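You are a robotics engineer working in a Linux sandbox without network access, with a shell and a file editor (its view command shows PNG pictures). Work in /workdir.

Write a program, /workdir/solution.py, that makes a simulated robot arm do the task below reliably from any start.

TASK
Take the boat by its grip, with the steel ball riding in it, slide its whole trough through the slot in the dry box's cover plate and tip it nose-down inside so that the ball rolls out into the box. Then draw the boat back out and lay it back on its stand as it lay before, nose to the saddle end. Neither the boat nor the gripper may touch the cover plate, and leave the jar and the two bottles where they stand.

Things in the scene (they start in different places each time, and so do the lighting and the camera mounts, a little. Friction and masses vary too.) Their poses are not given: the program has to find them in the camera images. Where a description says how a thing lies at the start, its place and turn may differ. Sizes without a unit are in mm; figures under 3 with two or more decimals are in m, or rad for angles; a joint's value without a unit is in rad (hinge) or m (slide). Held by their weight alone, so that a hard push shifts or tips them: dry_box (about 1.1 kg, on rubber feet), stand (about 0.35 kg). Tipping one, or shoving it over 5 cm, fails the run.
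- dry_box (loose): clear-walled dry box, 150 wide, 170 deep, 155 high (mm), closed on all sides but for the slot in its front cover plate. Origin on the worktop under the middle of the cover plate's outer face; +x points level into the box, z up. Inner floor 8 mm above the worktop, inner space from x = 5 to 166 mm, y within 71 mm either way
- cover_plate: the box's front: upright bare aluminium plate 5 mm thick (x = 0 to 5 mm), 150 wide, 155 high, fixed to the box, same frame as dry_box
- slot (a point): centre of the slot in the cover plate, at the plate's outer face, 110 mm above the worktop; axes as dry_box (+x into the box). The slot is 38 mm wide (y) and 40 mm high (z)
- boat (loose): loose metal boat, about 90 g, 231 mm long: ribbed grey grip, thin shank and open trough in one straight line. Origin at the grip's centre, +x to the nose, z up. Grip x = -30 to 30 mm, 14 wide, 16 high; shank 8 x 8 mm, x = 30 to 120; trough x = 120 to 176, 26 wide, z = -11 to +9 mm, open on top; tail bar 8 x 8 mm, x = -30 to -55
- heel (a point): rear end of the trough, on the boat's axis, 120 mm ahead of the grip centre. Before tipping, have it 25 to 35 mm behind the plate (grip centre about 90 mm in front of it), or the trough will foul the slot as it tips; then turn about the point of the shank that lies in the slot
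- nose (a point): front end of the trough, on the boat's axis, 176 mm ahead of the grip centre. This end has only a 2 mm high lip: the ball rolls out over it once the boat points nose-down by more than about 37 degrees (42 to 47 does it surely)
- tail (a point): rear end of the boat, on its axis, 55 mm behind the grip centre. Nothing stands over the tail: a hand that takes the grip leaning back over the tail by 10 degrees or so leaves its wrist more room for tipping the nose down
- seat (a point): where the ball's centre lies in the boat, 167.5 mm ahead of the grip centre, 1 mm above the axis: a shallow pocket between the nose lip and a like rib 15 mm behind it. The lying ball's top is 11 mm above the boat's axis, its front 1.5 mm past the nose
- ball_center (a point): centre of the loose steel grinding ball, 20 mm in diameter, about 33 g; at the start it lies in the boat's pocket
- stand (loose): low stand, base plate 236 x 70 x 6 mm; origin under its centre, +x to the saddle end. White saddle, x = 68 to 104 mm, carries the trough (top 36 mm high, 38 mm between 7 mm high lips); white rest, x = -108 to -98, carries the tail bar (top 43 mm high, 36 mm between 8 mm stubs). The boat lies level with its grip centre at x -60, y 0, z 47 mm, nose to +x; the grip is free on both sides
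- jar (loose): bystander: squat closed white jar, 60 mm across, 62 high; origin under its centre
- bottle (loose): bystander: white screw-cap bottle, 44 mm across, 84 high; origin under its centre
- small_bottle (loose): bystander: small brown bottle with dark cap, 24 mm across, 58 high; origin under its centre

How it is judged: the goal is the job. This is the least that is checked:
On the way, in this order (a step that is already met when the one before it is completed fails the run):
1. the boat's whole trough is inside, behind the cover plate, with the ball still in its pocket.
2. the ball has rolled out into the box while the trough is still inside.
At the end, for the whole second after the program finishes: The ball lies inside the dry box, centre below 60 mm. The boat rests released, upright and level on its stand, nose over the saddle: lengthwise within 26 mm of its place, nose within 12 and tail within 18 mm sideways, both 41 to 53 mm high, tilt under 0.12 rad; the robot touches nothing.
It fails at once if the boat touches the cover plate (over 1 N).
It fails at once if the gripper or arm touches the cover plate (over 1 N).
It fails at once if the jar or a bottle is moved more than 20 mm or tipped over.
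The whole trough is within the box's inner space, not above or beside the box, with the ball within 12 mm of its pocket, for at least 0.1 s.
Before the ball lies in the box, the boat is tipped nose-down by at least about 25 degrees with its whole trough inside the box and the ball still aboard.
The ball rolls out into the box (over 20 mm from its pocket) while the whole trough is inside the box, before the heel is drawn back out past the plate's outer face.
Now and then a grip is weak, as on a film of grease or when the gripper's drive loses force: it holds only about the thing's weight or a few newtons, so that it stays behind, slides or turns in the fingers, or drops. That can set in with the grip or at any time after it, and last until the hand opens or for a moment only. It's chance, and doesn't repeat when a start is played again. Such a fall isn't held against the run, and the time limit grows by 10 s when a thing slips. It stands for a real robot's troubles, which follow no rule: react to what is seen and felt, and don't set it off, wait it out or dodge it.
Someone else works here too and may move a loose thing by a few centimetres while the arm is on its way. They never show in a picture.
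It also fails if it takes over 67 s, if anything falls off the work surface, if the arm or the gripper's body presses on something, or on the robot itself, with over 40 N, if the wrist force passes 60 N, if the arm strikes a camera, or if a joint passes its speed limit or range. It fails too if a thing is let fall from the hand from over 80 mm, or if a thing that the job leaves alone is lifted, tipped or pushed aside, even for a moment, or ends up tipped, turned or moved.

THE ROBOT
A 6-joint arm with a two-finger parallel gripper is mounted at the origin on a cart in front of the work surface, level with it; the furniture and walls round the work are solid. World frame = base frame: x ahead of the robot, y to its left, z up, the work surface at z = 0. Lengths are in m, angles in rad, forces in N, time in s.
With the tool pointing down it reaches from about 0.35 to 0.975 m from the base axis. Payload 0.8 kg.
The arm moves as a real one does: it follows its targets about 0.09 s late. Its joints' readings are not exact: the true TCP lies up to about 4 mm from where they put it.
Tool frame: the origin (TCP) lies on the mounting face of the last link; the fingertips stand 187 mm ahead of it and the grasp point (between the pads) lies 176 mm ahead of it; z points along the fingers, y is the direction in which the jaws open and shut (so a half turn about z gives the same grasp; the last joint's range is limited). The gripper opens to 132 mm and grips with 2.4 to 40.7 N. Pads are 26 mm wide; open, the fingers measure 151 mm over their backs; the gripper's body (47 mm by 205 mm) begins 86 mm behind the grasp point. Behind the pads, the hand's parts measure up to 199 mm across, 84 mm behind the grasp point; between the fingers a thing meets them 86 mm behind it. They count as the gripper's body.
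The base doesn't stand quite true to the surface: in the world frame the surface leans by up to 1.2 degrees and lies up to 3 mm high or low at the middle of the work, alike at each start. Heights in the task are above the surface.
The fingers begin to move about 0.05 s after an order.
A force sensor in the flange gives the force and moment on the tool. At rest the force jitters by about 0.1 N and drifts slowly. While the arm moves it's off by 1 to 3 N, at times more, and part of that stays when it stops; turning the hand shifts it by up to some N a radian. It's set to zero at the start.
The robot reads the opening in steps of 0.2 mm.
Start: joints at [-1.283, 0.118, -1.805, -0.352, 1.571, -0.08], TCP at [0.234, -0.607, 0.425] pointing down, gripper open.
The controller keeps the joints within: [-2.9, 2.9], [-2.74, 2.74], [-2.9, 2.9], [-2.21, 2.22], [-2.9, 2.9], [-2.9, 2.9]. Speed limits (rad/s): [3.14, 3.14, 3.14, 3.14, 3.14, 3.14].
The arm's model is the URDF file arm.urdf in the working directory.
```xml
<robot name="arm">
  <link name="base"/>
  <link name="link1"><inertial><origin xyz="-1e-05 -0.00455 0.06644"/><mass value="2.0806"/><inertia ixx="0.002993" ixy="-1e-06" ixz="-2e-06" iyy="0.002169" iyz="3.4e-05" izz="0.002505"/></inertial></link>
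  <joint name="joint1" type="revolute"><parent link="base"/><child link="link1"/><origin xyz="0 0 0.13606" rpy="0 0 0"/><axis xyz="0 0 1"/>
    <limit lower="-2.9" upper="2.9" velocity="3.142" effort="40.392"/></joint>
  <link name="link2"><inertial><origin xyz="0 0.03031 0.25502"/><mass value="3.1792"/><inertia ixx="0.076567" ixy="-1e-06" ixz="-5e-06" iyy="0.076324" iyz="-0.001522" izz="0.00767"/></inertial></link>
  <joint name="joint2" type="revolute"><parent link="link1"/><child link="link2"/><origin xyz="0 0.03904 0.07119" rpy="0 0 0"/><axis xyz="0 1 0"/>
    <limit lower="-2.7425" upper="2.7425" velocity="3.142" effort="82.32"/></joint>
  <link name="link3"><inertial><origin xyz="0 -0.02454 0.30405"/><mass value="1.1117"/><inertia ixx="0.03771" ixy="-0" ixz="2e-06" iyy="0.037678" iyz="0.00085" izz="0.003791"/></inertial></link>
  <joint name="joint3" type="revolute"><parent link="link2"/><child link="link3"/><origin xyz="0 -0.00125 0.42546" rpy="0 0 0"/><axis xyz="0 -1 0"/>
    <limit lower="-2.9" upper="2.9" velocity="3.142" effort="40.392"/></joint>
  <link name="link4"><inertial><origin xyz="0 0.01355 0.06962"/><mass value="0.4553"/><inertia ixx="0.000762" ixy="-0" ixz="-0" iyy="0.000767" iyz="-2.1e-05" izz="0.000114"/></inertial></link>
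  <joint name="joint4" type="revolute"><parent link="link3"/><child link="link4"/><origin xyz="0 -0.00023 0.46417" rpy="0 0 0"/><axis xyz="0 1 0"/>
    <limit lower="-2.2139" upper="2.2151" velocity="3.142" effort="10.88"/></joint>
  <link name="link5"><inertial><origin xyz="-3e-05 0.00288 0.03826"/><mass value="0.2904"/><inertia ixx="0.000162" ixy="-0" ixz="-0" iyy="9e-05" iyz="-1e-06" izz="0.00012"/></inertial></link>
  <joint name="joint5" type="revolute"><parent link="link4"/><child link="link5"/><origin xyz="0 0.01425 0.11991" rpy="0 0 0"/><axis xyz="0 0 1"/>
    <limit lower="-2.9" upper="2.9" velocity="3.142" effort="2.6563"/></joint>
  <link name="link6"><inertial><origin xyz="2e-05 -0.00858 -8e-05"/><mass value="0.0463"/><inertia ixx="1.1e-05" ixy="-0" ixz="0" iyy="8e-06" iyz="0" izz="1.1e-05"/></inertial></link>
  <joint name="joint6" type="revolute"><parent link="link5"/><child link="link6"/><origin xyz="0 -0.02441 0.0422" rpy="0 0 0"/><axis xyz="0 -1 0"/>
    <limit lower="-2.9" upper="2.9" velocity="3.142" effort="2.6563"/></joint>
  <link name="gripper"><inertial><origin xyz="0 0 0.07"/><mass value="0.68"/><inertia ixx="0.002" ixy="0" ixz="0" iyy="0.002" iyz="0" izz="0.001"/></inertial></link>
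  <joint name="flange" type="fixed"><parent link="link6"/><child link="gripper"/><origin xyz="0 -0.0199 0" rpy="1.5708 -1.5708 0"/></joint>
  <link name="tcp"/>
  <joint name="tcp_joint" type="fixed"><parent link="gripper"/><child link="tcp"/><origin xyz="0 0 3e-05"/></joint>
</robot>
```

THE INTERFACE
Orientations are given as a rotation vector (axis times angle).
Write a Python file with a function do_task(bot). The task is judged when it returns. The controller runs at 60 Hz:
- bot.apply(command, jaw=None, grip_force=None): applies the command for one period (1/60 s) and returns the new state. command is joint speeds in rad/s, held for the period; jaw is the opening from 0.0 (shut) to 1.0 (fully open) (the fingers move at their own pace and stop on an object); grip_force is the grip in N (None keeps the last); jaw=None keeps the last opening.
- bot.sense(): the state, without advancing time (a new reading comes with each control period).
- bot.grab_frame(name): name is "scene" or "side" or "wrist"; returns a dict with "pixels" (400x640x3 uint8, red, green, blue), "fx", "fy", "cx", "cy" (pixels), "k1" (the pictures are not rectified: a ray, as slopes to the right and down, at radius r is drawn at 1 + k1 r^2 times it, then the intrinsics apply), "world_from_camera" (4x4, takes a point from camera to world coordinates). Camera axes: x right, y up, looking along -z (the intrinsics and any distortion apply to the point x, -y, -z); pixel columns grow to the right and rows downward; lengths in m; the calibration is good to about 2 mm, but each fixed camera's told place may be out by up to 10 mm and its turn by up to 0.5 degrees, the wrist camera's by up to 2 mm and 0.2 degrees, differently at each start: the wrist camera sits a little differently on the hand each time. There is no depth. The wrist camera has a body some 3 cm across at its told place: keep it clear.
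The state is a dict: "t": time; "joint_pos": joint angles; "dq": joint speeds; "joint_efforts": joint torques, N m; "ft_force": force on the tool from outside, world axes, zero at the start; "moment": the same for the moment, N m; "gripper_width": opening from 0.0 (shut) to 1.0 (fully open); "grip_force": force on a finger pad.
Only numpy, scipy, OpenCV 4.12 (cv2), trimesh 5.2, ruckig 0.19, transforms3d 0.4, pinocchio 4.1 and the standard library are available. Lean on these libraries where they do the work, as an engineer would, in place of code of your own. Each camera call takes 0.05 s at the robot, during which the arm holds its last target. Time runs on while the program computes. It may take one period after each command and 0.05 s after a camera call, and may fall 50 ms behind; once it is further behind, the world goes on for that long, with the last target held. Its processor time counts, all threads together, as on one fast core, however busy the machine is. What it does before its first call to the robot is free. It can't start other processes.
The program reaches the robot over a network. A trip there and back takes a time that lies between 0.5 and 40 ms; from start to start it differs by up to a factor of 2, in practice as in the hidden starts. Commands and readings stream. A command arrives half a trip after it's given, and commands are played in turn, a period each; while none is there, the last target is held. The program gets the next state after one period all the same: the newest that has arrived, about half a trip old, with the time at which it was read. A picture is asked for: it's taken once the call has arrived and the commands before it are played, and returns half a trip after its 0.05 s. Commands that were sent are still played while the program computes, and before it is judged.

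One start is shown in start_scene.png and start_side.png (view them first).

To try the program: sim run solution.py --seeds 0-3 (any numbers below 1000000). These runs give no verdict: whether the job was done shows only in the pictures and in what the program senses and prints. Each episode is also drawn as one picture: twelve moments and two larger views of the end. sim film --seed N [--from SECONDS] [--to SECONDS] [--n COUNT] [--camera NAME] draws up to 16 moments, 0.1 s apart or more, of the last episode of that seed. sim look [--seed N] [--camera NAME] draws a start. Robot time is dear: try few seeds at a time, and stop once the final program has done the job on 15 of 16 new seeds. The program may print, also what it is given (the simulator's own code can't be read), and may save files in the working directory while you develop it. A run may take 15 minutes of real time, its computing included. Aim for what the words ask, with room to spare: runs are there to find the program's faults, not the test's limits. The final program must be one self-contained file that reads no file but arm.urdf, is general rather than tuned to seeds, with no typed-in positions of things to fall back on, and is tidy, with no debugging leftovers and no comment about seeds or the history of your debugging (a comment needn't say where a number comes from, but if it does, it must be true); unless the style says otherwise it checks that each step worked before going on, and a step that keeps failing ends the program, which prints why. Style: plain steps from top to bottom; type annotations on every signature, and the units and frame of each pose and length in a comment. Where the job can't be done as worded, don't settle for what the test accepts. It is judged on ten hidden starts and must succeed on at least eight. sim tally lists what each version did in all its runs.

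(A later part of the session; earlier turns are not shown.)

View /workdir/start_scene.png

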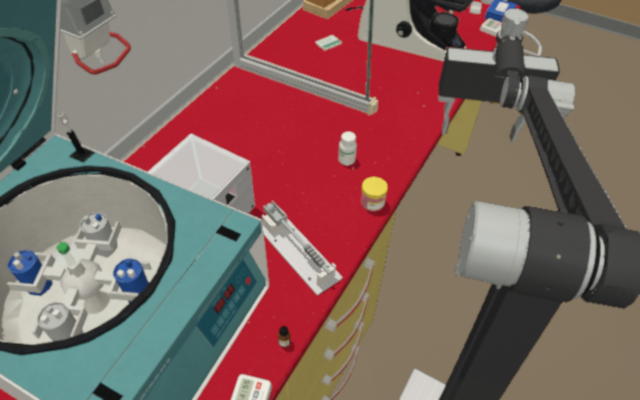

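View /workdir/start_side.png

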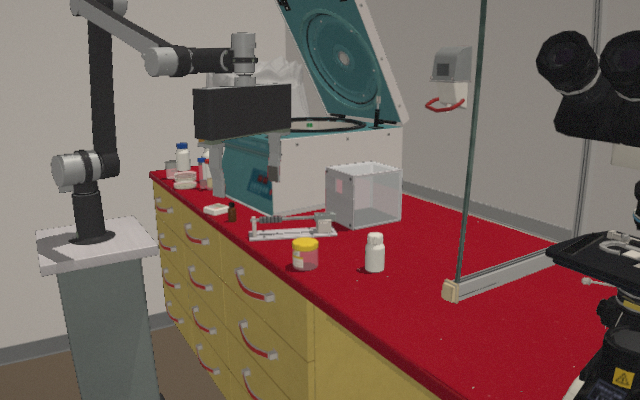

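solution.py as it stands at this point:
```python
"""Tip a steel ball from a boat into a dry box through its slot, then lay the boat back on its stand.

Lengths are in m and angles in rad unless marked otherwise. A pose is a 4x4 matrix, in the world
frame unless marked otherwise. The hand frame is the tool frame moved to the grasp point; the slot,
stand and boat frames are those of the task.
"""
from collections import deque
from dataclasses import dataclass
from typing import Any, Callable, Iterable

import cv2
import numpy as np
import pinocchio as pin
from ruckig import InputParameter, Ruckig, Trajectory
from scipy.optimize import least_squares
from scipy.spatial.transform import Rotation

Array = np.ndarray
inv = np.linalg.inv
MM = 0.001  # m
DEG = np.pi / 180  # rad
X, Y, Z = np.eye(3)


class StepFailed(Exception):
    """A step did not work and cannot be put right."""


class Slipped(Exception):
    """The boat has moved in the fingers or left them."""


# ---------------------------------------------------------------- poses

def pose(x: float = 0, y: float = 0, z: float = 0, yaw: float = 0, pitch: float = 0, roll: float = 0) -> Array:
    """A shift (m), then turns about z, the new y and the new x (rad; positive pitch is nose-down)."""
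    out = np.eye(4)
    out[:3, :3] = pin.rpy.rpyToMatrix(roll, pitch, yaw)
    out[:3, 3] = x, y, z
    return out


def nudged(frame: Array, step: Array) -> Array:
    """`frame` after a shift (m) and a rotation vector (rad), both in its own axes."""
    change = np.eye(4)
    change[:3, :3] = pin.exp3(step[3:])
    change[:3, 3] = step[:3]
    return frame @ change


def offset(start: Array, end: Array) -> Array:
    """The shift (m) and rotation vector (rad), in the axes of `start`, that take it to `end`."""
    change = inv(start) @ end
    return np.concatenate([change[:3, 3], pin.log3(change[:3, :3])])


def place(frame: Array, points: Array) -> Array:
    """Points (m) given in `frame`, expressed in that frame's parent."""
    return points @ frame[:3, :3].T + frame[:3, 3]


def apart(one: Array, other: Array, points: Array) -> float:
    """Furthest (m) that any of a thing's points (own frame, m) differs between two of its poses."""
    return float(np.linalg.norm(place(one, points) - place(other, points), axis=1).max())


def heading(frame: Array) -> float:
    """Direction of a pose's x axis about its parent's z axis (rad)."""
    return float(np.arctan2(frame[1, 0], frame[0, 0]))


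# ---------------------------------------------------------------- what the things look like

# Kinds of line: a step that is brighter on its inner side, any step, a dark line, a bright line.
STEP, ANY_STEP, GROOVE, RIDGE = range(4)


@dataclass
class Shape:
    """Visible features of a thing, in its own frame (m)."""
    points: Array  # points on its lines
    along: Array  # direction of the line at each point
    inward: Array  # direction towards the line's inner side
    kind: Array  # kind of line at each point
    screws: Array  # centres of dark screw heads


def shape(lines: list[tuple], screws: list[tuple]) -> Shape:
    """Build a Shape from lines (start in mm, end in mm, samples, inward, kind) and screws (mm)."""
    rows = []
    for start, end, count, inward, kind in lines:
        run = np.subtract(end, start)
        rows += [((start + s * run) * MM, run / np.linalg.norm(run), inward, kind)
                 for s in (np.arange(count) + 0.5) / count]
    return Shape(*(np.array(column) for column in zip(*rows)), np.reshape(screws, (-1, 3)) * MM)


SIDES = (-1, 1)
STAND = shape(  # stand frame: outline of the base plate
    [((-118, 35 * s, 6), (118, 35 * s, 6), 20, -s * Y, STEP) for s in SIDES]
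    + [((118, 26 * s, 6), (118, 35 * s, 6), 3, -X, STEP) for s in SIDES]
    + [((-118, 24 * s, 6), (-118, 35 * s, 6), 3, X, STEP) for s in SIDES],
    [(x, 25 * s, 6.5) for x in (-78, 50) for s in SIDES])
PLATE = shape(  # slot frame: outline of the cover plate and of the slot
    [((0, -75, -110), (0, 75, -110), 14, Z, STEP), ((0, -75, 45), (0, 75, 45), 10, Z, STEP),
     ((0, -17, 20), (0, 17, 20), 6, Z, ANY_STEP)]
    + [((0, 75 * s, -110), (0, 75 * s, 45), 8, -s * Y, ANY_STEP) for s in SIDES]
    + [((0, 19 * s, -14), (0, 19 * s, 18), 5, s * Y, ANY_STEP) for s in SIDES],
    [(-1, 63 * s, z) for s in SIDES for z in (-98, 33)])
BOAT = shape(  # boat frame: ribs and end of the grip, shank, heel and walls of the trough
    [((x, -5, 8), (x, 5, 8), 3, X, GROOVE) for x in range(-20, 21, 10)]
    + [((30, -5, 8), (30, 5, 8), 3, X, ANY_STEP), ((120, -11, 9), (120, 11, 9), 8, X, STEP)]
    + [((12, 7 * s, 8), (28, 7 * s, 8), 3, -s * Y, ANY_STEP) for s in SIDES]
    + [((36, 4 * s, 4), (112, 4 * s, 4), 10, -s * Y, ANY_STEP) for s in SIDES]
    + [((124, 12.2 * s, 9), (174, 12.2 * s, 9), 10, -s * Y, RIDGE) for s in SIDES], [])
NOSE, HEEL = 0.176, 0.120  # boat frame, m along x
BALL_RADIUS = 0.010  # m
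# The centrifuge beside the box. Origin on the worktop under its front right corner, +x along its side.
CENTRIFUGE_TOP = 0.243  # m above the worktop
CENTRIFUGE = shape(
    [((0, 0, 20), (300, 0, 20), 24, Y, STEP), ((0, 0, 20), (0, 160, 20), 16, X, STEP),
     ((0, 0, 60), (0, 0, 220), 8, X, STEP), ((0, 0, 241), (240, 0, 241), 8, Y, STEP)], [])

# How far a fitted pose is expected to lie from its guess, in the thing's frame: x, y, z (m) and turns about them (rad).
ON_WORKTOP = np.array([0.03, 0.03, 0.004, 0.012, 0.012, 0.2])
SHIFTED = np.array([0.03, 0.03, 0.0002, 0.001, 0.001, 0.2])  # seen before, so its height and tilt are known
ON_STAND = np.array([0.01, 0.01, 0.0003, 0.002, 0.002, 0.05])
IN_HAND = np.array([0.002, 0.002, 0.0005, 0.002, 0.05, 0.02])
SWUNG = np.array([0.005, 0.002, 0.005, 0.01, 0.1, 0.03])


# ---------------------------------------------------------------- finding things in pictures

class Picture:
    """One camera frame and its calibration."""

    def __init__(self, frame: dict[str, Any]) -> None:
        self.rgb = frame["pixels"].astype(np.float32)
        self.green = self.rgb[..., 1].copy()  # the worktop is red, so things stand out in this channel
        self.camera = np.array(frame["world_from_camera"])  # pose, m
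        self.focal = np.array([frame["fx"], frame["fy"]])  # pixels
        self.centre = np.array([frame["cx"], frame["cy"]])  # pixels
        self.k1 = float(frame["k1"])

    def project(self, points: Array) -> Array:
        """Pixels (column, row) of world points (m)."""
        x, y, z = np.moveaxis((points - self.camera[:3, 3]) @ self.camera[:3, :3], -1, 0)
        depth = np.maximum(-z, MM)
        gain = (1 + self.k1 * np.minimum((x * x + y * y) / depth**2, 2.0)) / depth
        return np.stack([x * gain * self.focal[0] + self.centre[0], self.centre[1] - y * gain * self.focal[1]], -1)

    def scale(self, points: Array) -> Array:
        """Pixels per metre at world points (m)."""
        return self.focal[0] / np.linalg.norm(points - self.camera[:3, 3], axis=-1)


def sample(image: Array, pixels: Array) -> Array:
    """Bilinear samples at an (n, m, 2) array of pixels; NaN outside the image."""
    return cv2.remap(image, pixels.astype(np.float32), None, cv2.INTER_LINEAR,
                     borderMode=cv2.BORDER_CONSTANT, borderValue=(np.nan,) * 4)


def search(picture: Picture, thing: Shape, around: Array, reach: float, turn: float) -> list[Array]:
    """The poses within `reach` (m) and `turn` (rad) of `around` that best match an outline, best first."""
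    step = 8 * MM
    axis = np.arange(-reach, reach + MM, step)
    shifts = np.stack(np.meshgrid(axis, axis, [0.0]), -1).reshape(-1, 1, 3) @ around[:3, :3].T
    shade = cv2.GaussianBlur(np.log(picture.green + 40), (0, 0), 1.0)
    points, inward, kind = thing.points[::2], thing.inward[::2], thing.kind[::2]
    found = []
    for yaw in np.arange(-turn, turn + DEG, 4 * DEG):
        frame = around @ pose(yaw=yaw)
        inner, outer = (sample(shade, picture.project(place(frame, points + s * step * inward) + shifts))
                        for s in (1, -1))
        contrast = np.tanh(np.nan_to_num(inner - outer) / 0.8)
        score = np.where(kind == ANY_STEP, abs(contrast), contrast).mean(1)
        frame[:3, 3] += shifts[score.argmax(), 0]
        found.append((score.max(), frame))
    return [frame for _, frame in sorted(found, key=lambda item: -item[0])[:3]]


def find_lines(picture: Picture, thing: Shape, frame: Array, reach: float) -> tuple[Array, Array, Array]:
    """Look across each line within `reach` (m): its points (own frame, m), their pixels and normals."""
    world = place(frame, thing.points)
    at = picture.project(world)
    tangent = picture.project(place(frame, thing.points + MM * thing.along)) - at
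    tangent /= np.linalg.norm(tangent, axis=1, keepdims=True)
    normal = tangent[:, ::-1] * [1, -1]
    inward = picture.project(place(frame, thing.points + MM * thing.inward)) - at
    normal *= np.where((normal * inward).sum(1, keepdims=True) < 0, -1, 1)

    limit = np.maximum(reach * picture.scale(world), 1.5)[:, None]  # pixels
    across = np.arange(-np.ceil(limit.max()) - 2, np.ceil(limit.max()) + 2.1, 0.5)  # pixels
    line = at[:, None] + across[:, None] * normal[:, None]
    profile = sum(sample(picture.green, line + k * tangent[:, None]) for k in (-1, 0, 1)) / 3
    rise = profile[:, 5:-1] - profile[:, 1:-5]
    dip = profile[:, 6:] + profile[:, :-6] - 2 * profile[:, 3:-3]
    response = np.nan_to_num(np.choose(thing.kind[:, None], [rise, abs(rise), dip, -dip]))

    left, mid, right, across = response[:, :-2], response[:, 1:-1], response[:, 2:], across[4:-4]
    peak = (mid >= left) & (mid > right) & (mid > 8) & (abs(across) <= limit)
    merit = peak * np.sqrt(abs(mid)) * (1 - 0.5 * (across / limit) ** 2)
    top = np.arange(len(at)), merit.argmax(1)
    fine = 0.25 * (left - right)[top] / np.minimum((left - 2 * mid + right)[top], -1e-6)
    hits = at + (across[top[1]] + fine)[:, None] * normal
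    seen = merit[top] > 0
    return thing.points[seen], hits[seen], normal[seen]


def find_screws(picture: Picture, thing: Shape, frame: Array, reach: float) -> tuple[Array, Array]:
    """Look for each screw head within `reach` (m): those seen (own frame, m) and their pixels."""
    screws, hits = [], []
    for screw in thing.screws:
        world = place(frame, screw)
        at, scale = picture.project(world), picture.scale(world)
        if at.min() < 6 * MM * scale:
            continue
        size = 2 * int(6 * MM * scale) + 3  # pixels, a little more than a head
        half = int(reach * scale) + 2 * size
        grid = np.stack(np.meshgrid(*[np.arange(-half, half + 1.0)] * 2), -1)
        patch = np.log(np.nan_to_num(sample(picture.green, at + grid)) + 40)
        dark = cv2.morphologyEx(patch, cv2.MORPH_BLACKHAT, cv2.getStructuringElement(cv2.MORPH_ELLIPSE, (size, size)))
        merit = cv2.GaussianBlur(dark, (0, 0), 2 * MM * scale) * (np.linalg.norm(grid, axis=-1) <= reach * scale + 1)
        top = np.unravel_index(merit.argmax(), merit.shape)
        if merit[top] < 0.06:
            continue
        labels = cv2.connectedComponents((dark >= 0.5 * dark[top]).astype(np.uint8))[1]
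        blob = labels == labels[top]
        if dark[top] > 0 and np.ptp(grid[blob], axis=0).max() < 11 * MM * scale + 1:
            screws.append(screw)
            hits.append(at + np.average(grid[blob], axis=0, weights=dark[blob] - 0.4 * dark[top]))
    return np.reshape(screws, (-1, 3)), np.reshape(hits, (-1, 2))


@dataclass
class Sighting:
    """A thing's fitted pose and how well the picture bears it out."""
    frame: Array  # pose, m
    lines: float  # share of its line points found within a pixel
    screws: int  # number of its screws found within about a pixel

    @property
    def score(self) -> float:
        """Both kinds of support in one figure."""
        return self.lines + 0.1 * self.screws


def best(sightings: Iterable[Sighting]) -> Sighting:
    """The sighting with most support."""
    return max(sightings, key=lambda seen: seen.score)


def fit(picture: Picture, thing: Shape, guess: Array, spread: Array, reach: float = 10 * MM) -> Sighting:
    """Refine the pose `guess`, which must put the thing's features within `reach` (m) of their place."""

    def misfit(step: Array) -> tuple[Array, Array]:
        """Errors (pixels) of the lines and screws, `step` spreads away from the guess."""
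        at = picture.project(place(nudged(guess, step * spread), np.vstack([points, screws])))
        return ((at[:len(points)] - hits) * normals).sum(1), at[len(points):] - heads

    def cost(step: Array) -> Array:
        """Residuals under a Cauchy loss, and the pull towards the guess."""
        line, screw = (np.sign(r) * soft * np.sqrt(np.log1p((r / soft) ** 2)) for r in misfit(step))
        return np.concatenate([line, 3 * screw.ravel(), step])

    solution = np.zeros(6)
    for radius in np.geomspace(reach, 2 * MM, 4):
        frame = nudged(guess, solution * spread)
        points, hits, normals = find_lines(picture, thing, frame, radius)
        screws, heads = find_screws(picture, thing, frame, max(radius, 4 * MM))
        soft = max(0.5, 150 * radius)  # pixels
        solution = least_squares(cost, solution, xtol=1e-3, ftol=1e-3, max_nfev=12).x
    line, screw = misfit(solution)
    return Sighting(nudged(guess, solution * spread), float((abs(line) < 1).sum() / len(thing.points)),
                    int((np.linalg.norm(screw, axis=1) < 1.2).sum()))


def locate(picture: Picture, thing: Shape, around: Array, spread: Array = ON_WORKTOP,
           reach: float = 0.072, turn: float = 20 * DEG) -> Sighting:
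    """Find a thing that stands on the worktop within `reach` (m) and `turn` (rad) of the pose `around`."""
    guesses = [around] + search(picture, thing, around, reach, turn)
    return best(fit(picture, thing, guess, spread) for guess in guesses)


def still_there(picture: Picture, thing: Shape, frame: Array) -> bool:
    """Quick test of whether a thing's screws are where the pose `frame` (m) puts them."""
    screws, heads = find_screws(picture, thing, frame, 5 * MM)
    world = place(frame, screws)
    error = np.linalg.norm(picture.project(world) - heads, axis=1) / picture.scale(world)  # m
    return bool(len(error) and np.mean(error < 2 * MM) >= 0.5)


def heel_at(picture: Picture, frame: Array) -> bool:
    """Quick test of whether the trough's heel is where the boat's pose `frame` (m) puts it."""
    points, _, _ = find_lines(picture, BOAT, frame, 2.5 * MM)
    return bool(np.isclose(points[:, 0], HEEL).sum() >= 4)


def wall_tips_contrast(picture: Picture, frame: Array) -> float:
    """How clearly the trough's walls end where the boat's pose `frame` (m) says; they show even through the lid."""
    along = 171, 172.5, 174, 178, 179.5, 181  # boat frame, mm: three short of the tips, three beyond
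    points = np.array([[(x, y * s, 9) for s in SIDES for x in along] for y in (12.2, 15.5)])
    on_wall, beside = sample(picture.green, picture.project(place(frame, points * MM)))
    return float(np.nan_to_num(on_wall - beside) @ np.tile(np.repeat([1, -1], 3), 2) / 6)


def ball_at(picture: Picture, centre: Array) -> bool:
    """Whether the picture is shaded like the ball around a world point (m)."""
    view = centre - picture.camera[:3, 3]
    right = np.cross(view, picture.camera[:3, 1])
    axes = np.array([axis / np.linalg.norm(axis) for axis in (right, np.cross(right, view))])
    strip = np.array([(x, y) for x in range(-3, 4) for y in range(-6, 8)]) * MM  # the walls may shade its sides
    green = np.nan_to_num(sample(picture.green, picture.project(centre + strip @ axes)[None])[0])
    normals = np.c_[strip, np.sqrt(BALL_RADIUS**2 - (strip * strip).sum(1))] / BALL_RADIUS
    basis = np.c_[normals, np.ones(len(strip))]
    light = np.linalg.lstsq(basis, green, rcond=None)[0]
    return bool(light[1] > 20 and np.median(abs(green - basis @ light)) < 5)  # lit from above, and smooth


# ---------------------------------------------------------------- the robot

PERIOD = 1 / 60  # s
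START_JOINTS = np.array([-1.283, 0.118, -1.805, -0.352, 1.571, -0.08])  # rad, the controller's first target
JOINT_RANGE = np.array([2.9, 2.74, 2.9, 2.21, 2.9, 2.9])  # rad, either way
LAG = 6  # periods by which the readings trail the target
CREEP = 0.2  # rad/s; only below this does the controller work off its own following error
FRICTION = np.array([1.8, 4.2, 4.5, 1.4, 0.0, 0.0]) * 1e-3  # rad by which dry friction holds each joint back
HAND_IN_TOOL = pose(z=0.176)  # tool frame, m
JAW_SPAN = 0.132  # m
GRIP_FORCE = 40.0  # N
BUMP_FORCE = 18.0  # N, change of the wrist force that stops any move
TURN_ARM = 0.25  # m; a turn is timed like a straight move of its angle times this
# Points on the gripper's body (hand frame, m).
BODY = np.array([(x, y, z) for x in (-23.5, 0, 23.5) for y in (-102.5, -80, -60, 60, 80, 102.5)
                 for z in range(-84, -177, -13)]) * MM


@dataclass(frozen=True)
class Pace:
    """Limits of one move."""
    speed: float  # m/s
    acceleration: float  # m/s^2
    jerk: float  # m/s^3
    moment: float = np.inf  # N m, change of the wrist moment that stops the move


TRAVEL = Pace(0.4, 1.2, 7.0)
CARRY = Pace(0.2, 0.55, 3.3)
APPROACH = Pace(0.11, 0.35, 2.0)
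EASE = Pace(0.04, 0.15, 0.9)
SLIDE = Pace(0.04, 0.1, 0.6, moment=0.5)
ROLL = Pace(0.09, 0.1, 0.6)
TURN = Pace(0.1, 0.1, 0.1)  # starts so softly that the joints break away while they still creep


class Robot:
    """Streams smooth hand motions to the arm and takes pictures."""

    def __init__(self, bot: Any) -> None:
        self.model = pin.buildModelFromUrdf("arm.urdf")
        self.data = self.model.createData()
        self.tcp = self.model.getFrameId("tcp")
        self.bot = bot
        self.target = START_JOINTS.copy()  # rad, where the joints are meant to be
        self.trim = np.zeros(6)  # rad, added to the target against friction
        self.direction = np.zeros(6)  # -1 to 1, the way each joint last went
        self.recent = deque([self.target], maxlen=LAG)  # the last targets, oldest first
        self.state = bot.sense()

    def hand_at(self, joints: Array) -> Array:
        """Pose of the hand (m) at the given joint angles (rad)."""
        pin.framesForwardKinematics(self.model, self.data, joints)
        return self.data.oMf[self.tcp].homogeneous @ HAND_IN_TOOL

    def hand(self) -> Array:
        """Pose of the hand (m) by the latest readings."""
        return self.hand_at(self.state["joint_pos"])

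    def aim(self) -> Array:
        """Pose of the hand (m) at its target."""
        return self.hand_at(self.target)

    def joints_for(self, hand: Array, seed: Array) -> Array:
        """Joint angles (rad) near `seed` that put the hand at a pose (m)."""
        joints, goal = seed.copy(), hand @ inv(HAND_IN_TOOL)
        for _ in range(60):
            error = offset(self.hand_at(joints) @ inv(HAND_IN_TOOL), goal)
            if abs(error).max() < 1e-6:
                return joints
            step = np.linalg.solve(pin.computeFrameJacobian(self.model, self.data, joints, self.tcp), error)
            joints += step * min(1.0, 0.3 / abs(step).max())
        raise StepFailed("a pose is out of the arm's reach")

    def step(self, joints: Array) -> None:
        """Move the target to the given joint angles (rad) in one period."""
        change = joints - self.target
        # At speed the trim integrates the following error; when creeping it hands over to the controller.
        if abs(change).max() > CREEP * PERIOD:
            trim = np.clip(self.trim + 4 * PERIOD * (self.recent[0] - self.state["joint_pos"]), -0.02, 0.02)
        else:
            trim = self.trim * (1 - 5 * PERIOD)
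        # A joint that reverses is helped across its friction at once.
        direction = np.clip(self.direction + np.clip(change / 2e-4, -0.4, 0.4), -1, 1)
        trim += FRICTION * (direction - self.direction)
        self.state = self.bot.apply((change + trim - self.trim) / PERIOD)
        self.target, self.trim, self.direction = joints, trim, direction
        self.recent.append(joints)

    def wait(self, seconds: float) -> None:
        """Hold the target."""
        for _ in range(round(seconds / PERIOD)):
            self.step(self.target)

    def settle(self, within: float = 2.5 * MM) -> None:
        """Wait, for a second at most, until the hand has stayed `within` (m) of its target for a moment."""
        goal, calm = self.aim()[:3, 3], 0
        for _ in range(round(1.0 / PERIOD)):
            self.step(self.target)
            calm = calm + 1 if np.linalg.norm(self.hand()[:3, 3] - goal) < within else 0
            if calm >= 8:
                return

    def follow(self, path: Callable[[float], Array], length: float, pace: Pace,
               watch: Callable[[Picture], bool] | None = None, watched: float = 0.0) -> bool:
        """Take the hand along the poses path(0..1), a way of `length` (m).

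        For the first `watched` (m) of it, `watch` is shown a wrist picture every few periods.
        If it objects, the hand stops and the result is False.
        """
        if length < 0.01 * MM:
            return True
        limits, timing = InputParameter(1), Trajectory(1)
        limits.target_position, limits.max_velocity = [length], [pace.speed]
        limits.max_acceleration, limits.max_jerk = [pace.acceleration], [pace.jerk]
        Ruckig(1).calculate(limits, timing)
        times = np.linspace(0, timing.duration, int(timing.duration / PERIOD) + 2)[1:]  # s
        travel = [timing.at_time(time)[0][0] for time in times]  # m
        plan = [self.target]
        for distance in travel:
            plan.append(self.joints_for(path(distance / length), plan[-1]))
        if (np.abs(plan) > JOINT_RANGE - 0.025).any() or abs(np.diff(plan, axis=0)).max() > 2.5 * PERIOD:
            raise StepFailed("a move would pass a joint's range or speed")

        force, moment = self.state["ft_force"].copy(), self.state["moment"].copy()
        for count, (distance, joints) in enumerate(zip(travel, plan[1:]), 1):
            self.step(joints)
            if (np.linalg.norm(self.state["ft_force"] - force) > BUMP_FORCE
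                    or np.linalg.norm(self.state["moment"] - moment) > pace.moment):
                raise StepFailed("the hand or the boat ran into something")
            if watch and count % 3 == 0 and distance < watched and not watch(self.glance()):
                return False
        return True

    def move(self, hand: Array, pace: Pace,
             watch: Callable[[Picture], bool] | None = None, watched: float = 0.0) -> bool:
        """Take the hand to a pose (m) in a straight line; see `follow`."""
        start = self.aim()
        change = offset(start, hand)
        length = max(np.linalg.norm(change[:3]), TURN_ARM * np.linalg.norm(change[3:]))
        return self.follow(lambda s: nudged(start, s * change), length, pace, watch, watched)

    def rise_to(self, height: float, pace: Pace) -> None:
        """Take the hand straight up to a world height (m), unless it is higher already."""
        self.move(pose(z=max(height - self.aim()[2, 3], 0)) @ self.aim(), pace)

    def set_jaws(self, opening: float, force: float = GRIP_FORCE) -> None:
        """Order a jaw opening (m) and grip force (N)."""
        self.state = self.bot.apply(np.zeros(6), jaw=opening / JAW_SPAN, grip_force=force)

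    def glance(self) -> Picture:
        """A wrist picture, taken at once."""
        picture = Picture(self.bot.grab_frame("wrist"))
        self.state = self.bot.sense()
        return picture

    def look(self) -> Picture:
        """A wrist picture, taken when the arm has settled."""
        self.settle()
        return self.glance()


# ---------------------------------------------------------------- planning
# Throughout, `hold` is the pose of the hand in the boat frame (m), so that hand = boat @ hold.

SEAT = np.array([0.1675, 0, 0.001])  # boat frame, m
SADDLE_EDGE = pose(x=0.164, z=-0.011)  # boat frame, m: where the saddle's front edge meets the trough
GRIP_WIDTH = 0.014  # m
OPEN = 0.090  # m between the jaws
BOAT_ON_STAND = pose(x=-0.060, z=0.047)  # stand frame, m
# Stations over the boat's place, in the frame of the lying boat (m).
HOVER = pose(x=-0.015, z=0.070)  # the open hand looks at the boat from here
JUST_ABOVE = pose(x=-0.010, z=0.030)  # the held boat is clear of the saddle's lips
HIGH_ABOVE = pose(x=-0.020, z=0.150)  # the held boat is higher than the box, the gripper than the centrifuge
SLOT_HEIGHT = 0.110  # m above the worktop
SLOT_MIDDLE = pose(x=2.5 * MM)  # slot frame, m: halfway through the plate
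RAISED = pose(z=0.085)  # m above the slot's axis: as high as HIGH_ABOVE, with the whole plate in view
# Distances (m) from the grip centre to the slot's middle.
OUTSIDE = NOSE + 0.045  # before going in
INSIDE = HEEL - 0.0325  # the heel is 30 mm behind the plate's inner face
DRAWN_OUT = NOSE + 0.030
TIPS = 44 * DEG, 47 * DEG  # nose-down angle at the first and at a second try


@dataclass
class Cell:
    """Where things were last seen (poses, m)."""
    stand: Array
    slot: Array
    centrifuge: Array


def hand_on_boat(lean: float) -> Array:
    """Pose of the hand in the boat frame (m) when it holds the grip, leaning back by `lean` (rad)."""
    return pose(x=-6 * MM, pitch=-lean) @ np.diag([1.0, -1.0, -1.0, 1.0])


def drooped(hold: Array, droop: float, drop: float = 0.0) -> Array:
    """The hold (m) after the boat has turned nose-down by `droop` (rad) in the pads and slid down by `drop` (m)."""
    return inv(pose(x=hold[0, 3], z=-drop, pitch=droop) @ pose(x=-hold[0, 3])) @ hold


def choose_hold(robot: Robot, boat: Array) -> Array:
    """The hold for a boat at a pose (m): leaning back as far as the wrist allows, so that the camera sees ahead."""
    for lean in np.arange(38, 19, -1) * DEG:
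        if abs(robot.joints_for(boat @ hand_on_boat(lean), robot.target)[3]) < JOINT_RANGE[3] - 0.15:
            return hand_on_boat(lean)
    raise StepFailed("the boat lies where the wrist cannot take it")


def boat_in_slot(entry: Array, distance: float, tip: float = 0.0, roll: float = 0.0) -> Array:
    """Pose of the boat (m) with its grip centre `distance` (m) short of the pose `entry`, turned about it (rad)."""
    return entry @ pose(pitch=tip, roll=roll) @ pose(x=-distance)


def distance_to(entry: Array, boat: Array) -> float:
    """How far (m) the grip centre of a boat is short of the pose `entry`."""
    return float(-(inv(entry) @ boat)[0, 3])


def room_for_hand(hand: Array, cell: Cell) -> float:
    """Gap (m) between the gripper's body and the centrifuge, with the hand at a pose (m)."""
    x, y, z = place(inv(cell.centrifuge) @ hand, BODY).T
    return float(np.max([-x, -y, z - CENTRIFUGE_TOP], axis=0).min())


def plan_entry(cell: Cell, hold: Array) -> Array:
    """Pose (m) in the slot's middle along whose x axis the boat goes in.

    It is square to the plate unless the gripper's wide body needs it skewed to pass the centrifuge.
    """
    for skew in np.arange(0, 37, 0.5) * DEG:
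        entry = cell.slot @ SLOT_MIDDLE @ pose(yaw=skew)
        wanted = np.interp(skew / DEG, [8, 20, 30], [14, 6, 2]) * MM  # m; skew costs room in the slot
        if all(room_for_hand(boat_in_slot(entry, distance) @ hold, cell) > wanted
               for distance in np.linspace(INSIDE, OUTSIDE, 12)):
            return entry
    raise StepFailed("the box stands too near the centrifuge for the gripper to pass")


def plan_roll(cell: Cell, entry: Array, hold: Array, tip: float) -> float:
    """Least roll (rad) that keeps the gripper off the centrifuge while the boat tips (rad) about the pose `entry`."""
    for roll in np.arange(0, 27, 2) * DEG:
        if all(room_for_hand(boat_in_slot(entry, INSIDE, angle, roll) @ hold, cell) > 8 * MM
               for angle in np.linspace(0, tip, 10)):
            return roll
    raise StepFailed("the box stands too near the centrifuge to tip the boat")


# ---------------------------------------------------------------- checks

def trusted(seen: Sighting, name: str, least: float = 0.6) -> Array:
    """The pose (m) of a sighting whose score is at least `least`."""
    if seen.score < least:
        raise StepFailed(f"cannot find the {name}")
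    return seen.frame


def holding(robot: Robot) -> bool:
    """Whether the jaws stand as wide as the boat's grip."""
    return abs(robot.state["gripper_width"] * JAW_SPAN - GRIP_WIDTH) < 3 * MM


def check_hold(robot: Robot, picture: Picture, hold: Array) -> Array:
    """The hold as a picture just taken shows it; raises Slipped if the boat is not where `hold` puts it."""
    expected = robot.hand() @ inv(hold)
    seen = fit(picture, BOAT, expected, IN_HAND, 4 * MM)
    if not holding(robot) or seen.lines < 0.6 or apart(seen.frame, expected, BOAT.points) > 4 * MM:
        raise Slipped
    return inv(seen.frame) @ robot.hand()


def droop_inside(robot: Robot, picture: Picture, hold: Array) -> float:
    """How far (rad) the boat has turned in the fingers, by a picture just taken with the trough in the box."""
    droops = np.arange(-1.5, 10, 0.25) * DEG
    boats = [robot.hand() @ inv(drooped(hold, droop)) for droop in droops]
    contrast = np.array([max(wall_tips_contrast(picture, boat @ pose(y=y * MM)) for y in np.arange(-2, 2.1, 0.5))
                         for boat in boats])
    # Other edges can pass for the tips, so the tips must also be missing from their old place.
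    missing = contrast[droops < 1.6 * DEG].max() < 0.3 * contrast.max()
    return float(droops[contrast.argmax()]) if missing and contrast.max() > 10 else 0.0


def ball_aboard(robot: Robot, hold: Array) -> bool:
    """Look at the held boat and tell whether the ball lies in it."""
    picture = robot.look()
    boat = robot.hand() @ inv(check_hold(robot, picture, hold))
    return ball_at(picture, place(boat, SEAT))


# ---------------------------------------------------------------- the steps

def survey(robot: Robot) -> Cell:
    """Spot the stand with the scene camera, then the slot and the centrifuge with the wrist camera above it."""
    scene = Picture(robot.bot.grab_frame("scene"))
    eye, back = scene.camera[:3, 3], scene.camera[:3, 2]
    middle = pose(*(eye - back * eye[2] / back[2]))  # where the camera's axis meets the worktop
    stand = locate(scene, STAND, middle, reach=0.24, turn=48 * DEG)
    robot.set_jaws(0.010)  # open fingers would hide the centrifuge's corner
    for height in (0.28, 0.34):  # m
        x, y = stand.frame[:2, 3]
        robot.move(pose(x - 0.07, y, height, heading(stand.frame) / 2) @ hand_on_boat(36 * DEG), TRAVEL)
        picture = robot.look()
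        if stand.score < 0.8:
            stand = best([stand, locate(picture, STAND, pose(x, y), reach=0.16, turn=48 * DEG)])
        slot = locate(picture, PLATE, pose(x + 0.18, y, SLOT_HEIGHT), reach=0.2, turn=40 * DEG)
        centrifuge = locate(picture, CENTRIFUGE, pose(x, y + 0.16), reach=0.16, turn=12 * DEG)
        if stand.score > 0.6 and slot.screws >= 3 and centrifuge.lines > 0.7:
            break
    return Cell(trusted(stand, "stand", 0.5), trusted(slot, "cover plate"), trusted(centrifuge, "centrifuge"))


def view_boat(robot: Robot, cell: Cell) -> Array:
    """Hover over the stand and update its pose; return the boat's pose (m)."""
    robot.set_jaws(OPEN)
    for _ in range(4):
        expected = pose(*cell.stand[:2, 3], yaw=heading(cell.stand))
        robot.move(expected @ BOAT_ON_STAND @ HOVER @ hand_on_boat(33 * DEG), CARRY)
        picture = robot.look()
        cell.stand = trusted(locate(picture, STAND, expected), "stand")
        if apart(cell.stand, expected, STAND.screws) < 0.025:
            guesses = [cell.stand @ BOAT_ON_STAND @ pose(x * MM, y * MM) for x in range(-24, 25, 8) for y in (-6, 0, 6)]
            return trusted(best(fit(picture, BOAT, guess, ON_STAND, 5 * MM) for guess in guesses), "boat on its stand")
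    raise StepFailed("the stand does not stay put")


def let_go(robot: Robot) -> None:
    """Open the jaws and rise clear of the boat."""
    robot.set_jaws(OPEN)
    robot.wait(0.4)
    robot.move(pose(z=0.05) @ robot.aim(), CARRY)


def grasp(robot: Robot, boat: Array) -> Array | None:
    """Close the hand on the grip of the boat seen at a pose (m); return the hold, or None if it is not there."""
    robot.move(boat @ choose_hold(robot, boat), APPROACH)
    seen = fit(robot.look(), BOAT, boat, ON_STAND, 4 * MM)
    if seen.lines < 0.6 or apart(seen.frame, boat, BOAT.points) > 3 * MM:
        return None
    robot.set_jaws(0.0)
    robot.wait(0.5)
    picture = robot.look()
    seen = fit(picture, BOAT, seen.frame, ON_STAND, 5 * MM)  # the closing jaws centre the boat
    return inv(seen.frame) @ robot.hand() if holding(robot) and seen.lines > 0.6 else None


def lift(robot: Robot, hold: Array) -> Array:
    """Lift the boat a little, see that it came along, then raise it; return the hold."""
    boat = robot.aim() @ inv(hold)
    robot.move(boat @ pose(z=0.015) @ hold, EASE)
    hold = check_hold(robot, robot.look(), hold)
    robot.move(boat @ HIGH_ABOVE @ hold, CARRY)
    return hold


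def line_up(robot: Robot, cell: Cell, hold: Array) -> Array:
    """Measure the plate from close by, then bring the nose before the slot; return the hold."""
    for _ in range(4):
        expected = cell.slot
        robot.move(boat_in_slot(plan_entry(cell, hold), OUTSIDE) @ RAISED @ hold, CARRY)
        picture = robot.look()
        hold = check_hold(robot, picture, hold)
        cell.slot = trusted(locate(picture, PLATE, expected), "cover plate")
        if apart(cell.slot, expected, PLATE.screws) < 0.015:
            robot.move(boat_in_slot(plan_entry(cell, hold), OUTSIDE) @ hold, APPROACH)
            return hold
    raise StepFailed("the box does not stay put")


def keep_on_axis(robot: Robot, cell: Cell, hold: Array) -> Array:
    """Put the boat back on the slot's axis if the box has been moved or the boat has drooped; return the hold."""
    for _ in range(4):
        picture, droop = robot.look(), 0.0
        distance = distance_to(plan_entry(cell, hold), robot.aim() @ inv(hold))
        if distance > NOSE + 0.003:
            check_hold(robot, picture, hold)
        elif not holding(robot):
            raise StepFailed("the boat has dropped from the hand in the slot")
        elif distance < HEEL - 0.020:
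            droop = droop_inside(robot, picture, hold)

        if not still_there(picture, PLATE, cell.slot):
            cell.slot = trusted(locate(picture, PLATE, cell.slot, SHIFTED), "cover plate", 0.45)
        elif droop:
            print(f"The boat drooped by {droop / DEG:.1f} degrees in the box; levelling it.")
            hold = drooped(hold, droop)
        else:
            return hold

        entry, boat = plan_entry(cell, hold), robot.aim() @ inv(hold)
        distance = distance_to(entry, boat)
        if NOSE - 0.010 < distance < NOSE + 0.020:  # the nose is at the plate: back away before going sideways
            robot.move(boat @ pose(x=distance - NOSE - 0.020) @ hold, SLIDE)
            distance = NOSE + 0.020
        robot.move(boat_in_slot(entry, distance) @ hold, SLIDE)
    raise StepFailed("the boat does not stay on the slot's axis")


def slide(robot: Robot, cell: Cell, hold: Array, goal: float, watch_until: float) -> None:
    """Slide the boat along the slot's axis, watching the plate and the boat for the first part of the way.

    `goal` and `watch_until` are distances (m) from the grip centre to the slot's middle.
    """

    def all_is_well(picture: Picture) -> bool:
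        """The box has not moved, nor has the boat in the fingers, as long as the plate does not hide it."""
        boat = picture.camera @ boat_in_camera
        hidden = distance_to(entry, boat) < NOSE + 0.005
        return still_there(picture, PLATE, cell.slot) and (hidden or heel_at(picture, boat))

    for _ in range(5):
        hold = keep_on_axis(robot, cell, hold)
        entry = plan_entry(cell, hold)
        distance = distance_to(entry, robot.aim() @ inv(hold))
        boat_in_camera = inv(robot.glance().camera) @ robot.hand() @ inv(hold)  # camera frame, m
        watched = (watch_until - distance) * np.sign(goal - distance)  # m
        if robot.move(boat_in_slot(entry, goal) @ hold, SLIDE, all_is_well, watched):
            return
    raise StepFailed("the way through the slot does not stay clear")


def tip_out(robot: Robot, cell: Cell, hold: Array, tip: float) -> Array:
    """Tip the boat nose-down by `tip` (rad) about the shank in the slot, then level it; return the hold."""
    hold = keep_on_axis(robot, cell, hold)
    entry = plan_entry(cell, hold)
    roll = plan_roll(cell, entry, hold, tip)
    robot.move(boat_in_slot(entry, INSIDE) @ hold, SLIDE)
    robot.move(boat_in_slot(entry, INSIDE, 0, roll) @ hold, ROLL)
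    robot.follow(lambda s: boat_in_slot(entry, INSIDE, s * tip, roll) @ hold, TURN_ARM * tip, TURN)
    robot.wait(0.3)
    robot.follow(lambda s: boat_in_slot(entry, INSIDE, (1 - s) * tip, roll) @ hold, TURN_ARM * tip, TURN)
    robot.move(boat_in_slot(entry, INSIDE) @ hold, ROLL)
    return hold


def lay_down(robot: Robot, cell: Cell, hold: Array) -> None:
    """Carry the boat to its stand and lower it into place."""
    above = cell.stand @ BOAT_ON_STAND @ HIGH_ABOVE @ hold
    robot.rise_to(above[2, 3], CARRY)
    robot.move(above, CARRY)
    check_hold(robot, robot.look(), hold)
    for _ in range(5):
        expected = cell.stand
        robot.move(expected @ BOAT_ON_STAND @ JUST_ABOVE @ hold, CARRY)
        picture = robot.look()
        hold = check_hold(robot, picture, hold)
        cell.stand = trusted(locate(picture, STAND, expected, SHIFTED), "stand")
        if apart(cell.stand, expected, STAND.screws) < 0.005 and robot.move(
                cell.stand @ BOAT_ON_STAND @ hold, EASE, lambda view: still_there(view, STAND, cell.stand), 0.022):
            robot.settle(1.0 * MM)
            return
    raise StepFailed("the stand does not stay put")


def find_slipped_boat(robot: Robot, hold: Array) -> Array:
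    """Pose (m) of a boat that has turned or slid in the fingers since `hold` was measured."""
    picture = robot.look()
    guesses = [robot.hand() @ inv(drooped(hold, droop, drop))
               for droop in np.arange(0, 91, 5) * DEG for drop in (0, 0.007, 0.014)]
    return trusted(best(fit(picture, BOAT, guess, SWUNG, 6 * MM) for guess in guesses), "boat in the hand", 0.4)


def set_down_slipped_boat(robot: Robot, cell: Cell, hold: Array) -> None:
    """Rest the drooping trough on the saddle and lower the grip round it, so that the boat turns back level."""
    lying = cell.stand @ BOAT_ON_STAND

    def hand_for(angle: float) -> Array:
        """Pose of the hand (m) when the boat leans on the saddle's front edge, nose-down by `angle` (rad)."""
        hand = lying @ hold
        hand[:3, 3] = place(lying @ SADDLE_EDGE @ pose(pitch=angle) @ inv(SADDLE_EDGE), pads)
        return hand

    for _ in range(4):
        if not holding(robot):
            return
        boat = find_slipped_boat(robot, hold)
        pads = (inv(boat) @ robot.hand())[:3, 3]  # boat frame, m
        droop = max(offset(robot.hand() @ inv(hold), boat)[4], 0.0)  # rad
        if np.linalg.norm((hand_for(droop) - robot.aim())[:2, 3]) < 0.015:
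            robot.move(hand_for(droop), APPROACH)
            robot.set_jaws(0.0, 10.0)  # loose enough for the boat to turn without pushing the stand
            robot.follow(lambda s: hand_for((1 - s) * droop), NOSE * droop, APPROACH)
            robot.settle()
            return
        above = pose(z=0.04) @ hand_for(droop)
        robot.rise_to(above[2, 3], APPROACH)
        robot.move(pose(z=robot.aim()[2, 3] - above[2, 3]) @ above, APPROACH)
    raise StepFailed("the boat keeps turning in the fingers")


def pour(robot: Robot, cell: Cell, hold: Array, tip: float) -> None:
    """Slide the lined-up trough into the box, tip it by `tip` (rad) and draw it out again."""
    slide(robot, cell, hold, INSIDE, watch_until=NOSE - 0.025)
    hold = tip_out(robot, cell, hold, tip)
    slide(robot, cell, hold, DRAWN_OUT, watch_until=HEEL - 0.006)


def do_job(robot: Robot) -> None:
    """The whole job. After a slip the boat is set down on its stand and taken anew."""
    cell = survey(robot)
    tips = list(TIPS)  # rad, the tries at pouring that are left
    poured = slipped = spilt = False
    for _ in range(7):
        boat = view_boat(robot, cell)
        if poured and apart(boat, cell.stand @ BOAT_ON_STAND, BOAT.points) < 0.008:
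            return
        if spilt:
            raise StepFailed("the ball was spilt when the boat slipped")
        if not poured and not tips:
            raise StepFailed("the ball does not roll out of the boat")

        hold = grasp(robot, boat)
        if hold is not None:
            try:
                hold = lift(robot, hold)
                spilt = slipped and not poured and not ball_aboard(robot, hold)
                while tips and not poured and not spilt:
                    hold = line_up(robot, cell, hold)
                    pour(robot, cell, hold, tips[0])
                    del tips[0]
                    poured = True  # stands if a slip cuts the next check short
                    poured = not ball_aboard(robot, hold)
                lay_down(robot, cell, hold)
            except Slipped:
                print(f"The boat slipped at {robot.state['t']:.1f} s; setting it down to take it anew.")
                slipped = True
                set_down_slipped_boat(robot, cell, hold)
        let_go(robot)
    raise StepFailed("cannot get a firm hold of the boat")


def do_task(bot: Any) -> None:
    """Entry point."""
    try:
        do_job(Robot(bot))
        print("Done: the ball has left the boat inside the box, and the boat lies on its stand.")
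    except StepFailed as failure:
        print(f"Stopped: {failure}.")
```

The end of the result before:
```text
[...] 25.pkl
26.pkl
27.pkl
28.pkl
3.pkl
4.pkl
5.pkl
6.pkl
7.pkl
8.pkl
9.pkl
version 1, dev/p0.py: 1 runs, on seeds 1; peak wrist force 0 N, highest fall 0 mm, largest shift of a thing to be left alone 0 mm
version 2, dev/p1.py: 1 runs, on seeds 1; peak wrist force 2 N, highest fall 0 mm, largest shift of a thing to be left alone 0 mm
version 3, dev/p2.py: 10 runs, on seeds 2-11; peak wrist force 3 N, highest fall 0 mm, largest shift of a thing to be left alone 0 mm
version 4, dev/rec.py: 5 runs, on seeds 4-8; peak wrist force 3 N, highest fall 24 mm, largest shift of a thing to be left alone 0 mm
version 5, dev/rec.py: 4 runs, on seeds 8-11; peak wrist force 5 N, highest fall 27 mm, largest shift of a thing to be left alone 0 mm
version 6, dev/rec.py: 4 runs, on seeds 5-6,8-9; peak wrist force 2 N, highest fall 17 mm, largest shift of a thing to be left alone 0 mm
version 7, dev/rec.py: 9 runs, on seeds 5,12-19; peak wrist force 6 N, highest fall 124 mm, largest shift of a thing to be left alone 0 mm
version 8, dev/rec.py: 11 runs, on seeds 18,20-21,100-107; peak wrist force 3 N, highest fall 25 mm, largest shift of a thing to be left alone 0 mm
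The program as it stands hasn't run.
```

```bash
cd /workdir && cp solution.py dev/before_sideways.py && python3 - <<'E'
s=open('solution.py').read()
s=s.replace('''SWUNG = np.array([0.005''','''SIDEWAYS = np.array([0.001, 0.001, 0.0001, 0.001, 0.002, 0.01])
SWUNG = np.array([0.005''')
s=s.replace('''def ball_aboard(''','''def hold_inside(robot: Robot, picture: Picture, hold: Array) -> Array:
    """The hold with the boat's sideways lie measured anew, by a picture just taken with the trough in the box."""
    expected = robot.hand() @ inv(hold)
    seen = fit(picture, BOAT, expected, SIDEWAYS, 2.5 * MM)
    clear = seen.lines > 0.5 and apart(seen.frame, expected, BOAT.points) < 3 * MM
    return inv(seen.frame) @ robot.hand() if clear else hold


def ball_aboard(''')
s=s.replace('''        if distance > NOSE + 0.003:
            check_hold(robot, picture, hold)
        elif not holding(robot):
            raise StepFailed("the boat has dropped from the hand in the slot")
        elif distance < HEEL - 0.020:
''','''        inside = distance < HEEL - 0.020
        if distance > NOSE + 0.003:
            check_hold(robot, picture, hold)
        elif not holding(robot):
            raise StepFailed("the boat has dropped from the hand in the slot")
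        elif inside:
''')
s=s.replace('''        else:
            return hold

        entry, boat''','''        else:
            return hold_inside(robot, picture, hold) if inside else hold

        entry, boat''')
s=s.replace('''        distance = distance_to(entry, robot.aim() @ inv(hold))
        boat_in_camera''','''        distance = distance_to(entry, robot.aim() @ inv(hold))
        robot.move(boat_in_slot(entry, distance) @ hold, SLIDE)
        boat_in_camera''')
open('solution.py','w').write(s)
E
diff dev/before_sideways.py solution.py; awk 'length>120' solution.py; md5sum solution.py; sim run dev/rec.py --seeds 200-203
```

```text
128a129
> SIDEWAYS = np.array([0.001, 0.001, 0.0001, 0.001, 0.002, 0.01])
602a604,611
> def hold_inside(robot: Robot, picture: Picture, hold: Array) -> Array:
>     """The hold with the boat's sideways lie measured anew, by a picture just taken with the trough in the box."""
>     expected = robot.hand() @ inv(hold)
>     seen = fit(picture, BOAT, expected, SIDEWAYS, 2.5 * MM)
>     clear = seen.lines > 0.5 and apart(seen.frame, expected, BOAT.points) < 3 * MM
>     return inv(seen.frame) @ robot.hand() if clear else hold
> 
> 
693a703
>         inside = distance < HEEL - 0.020
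698c708
<         elif distance < HEEL - 0.020:
---
>         elif inside:
707c717
<             return hold
---
>             return hold_inside(robot, picture, hold) if inside else hold
733a744
>         robot.move(boat_in_slot(entry, distance) @ hold, SLIDE)
295e7556d94ae62fc402294690a8acf0  solution.py
seed 200: ran (55.79 s, 3.21 s of it while the program computed)
  peaks (forces smoothed over 0.04 s; joint_speed as a share of its limit): {'wrist_N': 1.98, 'joint_speed': 0.26}
  printed:
    2.3 stand [509.3, -341.0, 4.0] [-14.4, -0.7, -0.4] 0.88 2
    2.3 cover plate [683.2, -256.5, 110.7] [-17.8, -0.1, -0.7] 0.91 4
    2.3 centrifuge [485.7, -165.1, 1.7] [3.9, 0.2, -0.4] 0.96 0
    4.0 stand [504.1, -339.1, 1.7] [-15.1, 0.0, -0.3] 0.98 4
    4.2 boat on its stand [444.3, -323.7, 48.7] [-15.3, 0.1, -0.3] 0.97 0
    h0.5 The boat slipped at 9.6 s; setting it down to take it anew.
    10.5 boat in the hand [465.7, -275.6, 191.0] [5.0, 7.0, -0.8] 0.99 0
    12.7 boat in the hand [448.4, -324.8, 188.4] [-15.6, 6.1, -0.1] 0.93 0
    17.2 stand [504.1, -339.1, 1.4] [-15.1, -0.1, -0.2] 1.0 4
    17.4 boat on its stand [445.0, -323.7, 48.3] [-14.9, -0.1, -0.2] 0.96 0
    h0.6 h0.8 ball True h0.1 23.1 cover plate [683.8, -255.8, 110.4] [-17.8, -0.2, -0.6] 0.75 4
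    h0.4 30.9 roll 4 skew 23
    h1.5 ball False h1.4 h1.4 49.9 stand [503.9, -339.0, 1.4] [-15.0, -0.1, -0.2] 0.85 2
    54.2 stand [504.1, -339.0, 1.4] [-15.1, -0.0, -0.2] 1.0 4
    54.4 boat on its stand [446.4, -323.7, 48.3] [-15.0, 0.0, -0.2] 0.94 0
    Done: the ball has left the boat inside the box, and the boat lies on its stand.
    rec 32
seed 201: ran (40.97 s, 1.52 s of it while the program computed)
  peaks (forces smoothed over 0.04 s; joint_speed as a share of its limit): {'wrist_N': 2.18, 'joint_speed': 0.32}
  printed:
    2.5 stand [496.6, -226.6, 1.4] [-10.7, 0.0, -0.3] 0.63 3
    2.5 cover plate [654.2, -363.1, 111.5] [-9.7, 0.1, -0.4] 0.86 4
    2.5 centrifuge [486.2, -163.7, -0.3] [3.4, -0.2, -0.3] 0.93 0
    4.1 stand [497.1, -230.4, 1.0] [-10.6, 0.1, -0.1] 1.0 4
    4.4 boat on its stand [440.2, -216.7, 48.0] [-10.5, 0.1, -0.1] 0.97 0
    h0.4 h0.5 10.0 cover plate [654.6, -363.2, 110.5] [-9.6, 0.1, -0.5] 0.84 4
    h0.3 17.7 roll 0 skew 0
    h0.7 ball False h0.4 h1.3 35.1 stand [496.8, -230.3, 1.0] [-10.6, 0.1, -0.1] 0.83 2
    39.4 stand [497.2, -230.4, 1.0] [-10.6, 0.1, -0.2] 1.0 4
    39.6 boat on its stand [438.7, -219.0, 48.1] [-10.5, 0.1, -0.2] 1.0 0
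    Done: the ball has left the boat inside the box, and the boat lies on its stand.
    rec 30
seed 202: ran (40.39 s, 1.48 s of it while the program computed)
  peaks (forces smoothed over 0.04 s; joint_speed as a share of its limit): {'wrist_N': 2.16, 'joint_speed': 0.33}
  printed:
    2.3 stand [468.2, -333.9, 0.1] [-1.3, 0.2, -0.4] 0.62 2
    2.3 cover plate [662.3, -320.9, 110.0] [-7.6, -0.1, -0.6] 0.93 4
    2.3 centrifuge [483.5, -166.4, 1.5] [3.7, 0.2, -0.4] 0.96 0
    4.0 stand [465.1, -339.4, 1.0] [-2.0, 0.4, -0.1] 0.96 4
    4.2 boat on its stand [404.2, -334.8, 48.4] [-1.6, 0.4, -0.1] 0.78 0
    h0.6 h1.1 9.7 cover plate [662.4, -319.9, 110.1] [-7.5, -0.2, -0.5] 0.79 4
    h0.8 17.3 roll 0 skew 0
    h1.0 ball False h1.4 h1.1 34.6 stand [464.7, -339.3, 1.0] [-2.0, 0.4, -0.1] 0.77 2
    38.8 stand [465.3, -339.3, 0.4] [-2.0, 0.2, -0.5] 0.94 4
    39.1 boat on its stand [405.6, -337.6, 47.5] [-2.0, 0.2, -0.5] 0.83 0
    Done: the ball has left the boat inside the box, and the boat lies on its stand.
    rec 29
seed 203: ran (40.58 s, 1.61 s of it while the program computed)
  peaks (forces smoothed over 0.04 s; joint_speed as a share of its limit): {'wrist_N': 1.96, 'joint_speed': 0.31}; upsets: ['dry_box was moved 23 mm at 14.6 s']
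  printed:
    2.3 stand [480.8, -297.6, 3.4] [-13.5, -0.1, -0.6] 0.88 3
    2.3 cover plate [672.6, -358.6, 109.7] [-16.8, -0.1, -0.4] 1.0 4
    2.3 centrifuge [486.2, -165.3, 0.4] [3.7, -0.0, -0.3] 0.98 0
    4.0 stand [467.5, -297.7, 0.1] [-13.4, 0.1, -0.1] 0.94 4
    4.2 boat on its stand [410.4, -281.3, 47.2] [-13.9, 0.1, -0.1] 0.92 0
    h0.4 h0.4 9.7 cover plate [671.9, -357.8, 110.0] [-16.8, -0.3, -0.5] 0.82 4
    h0.1 14.7 MOVED
    14.9 MOVED
    15.0 cover plate [649.5, -351.2, 109.8] [-16.8, -0.3, -0.4] 0.88 4
    17.5 roll 0 skew 0
    h0.8 ball False h0.8 h1.2 34.7 stand [467.4, -297.7, 0.1] [-13.4, 0.1, -0.1] 0.81 2
    39.0 stand [467.6, -297.8, -0.1] [-13.4, 0.0, -0.2] 1.0 4
    39.2 boat on its stand [409.8, -283.9, 47.0] [-13.2, 0.0, -0.2] 0.93 0
    Done: the ball has left the boat inside the box, and the boat lies on its stand.
    rec 31
seed 200 drawn, picture: /workdir/pics/film_49_200.png
seed 201 drawn, picture: /workdir/pics/film_49_201.png
seed 202 drawn, picture: /workdir/pics/film_49_202.png
seed 203 drawn, picture: /workdir/pics/film_49_203.png
4 run
```

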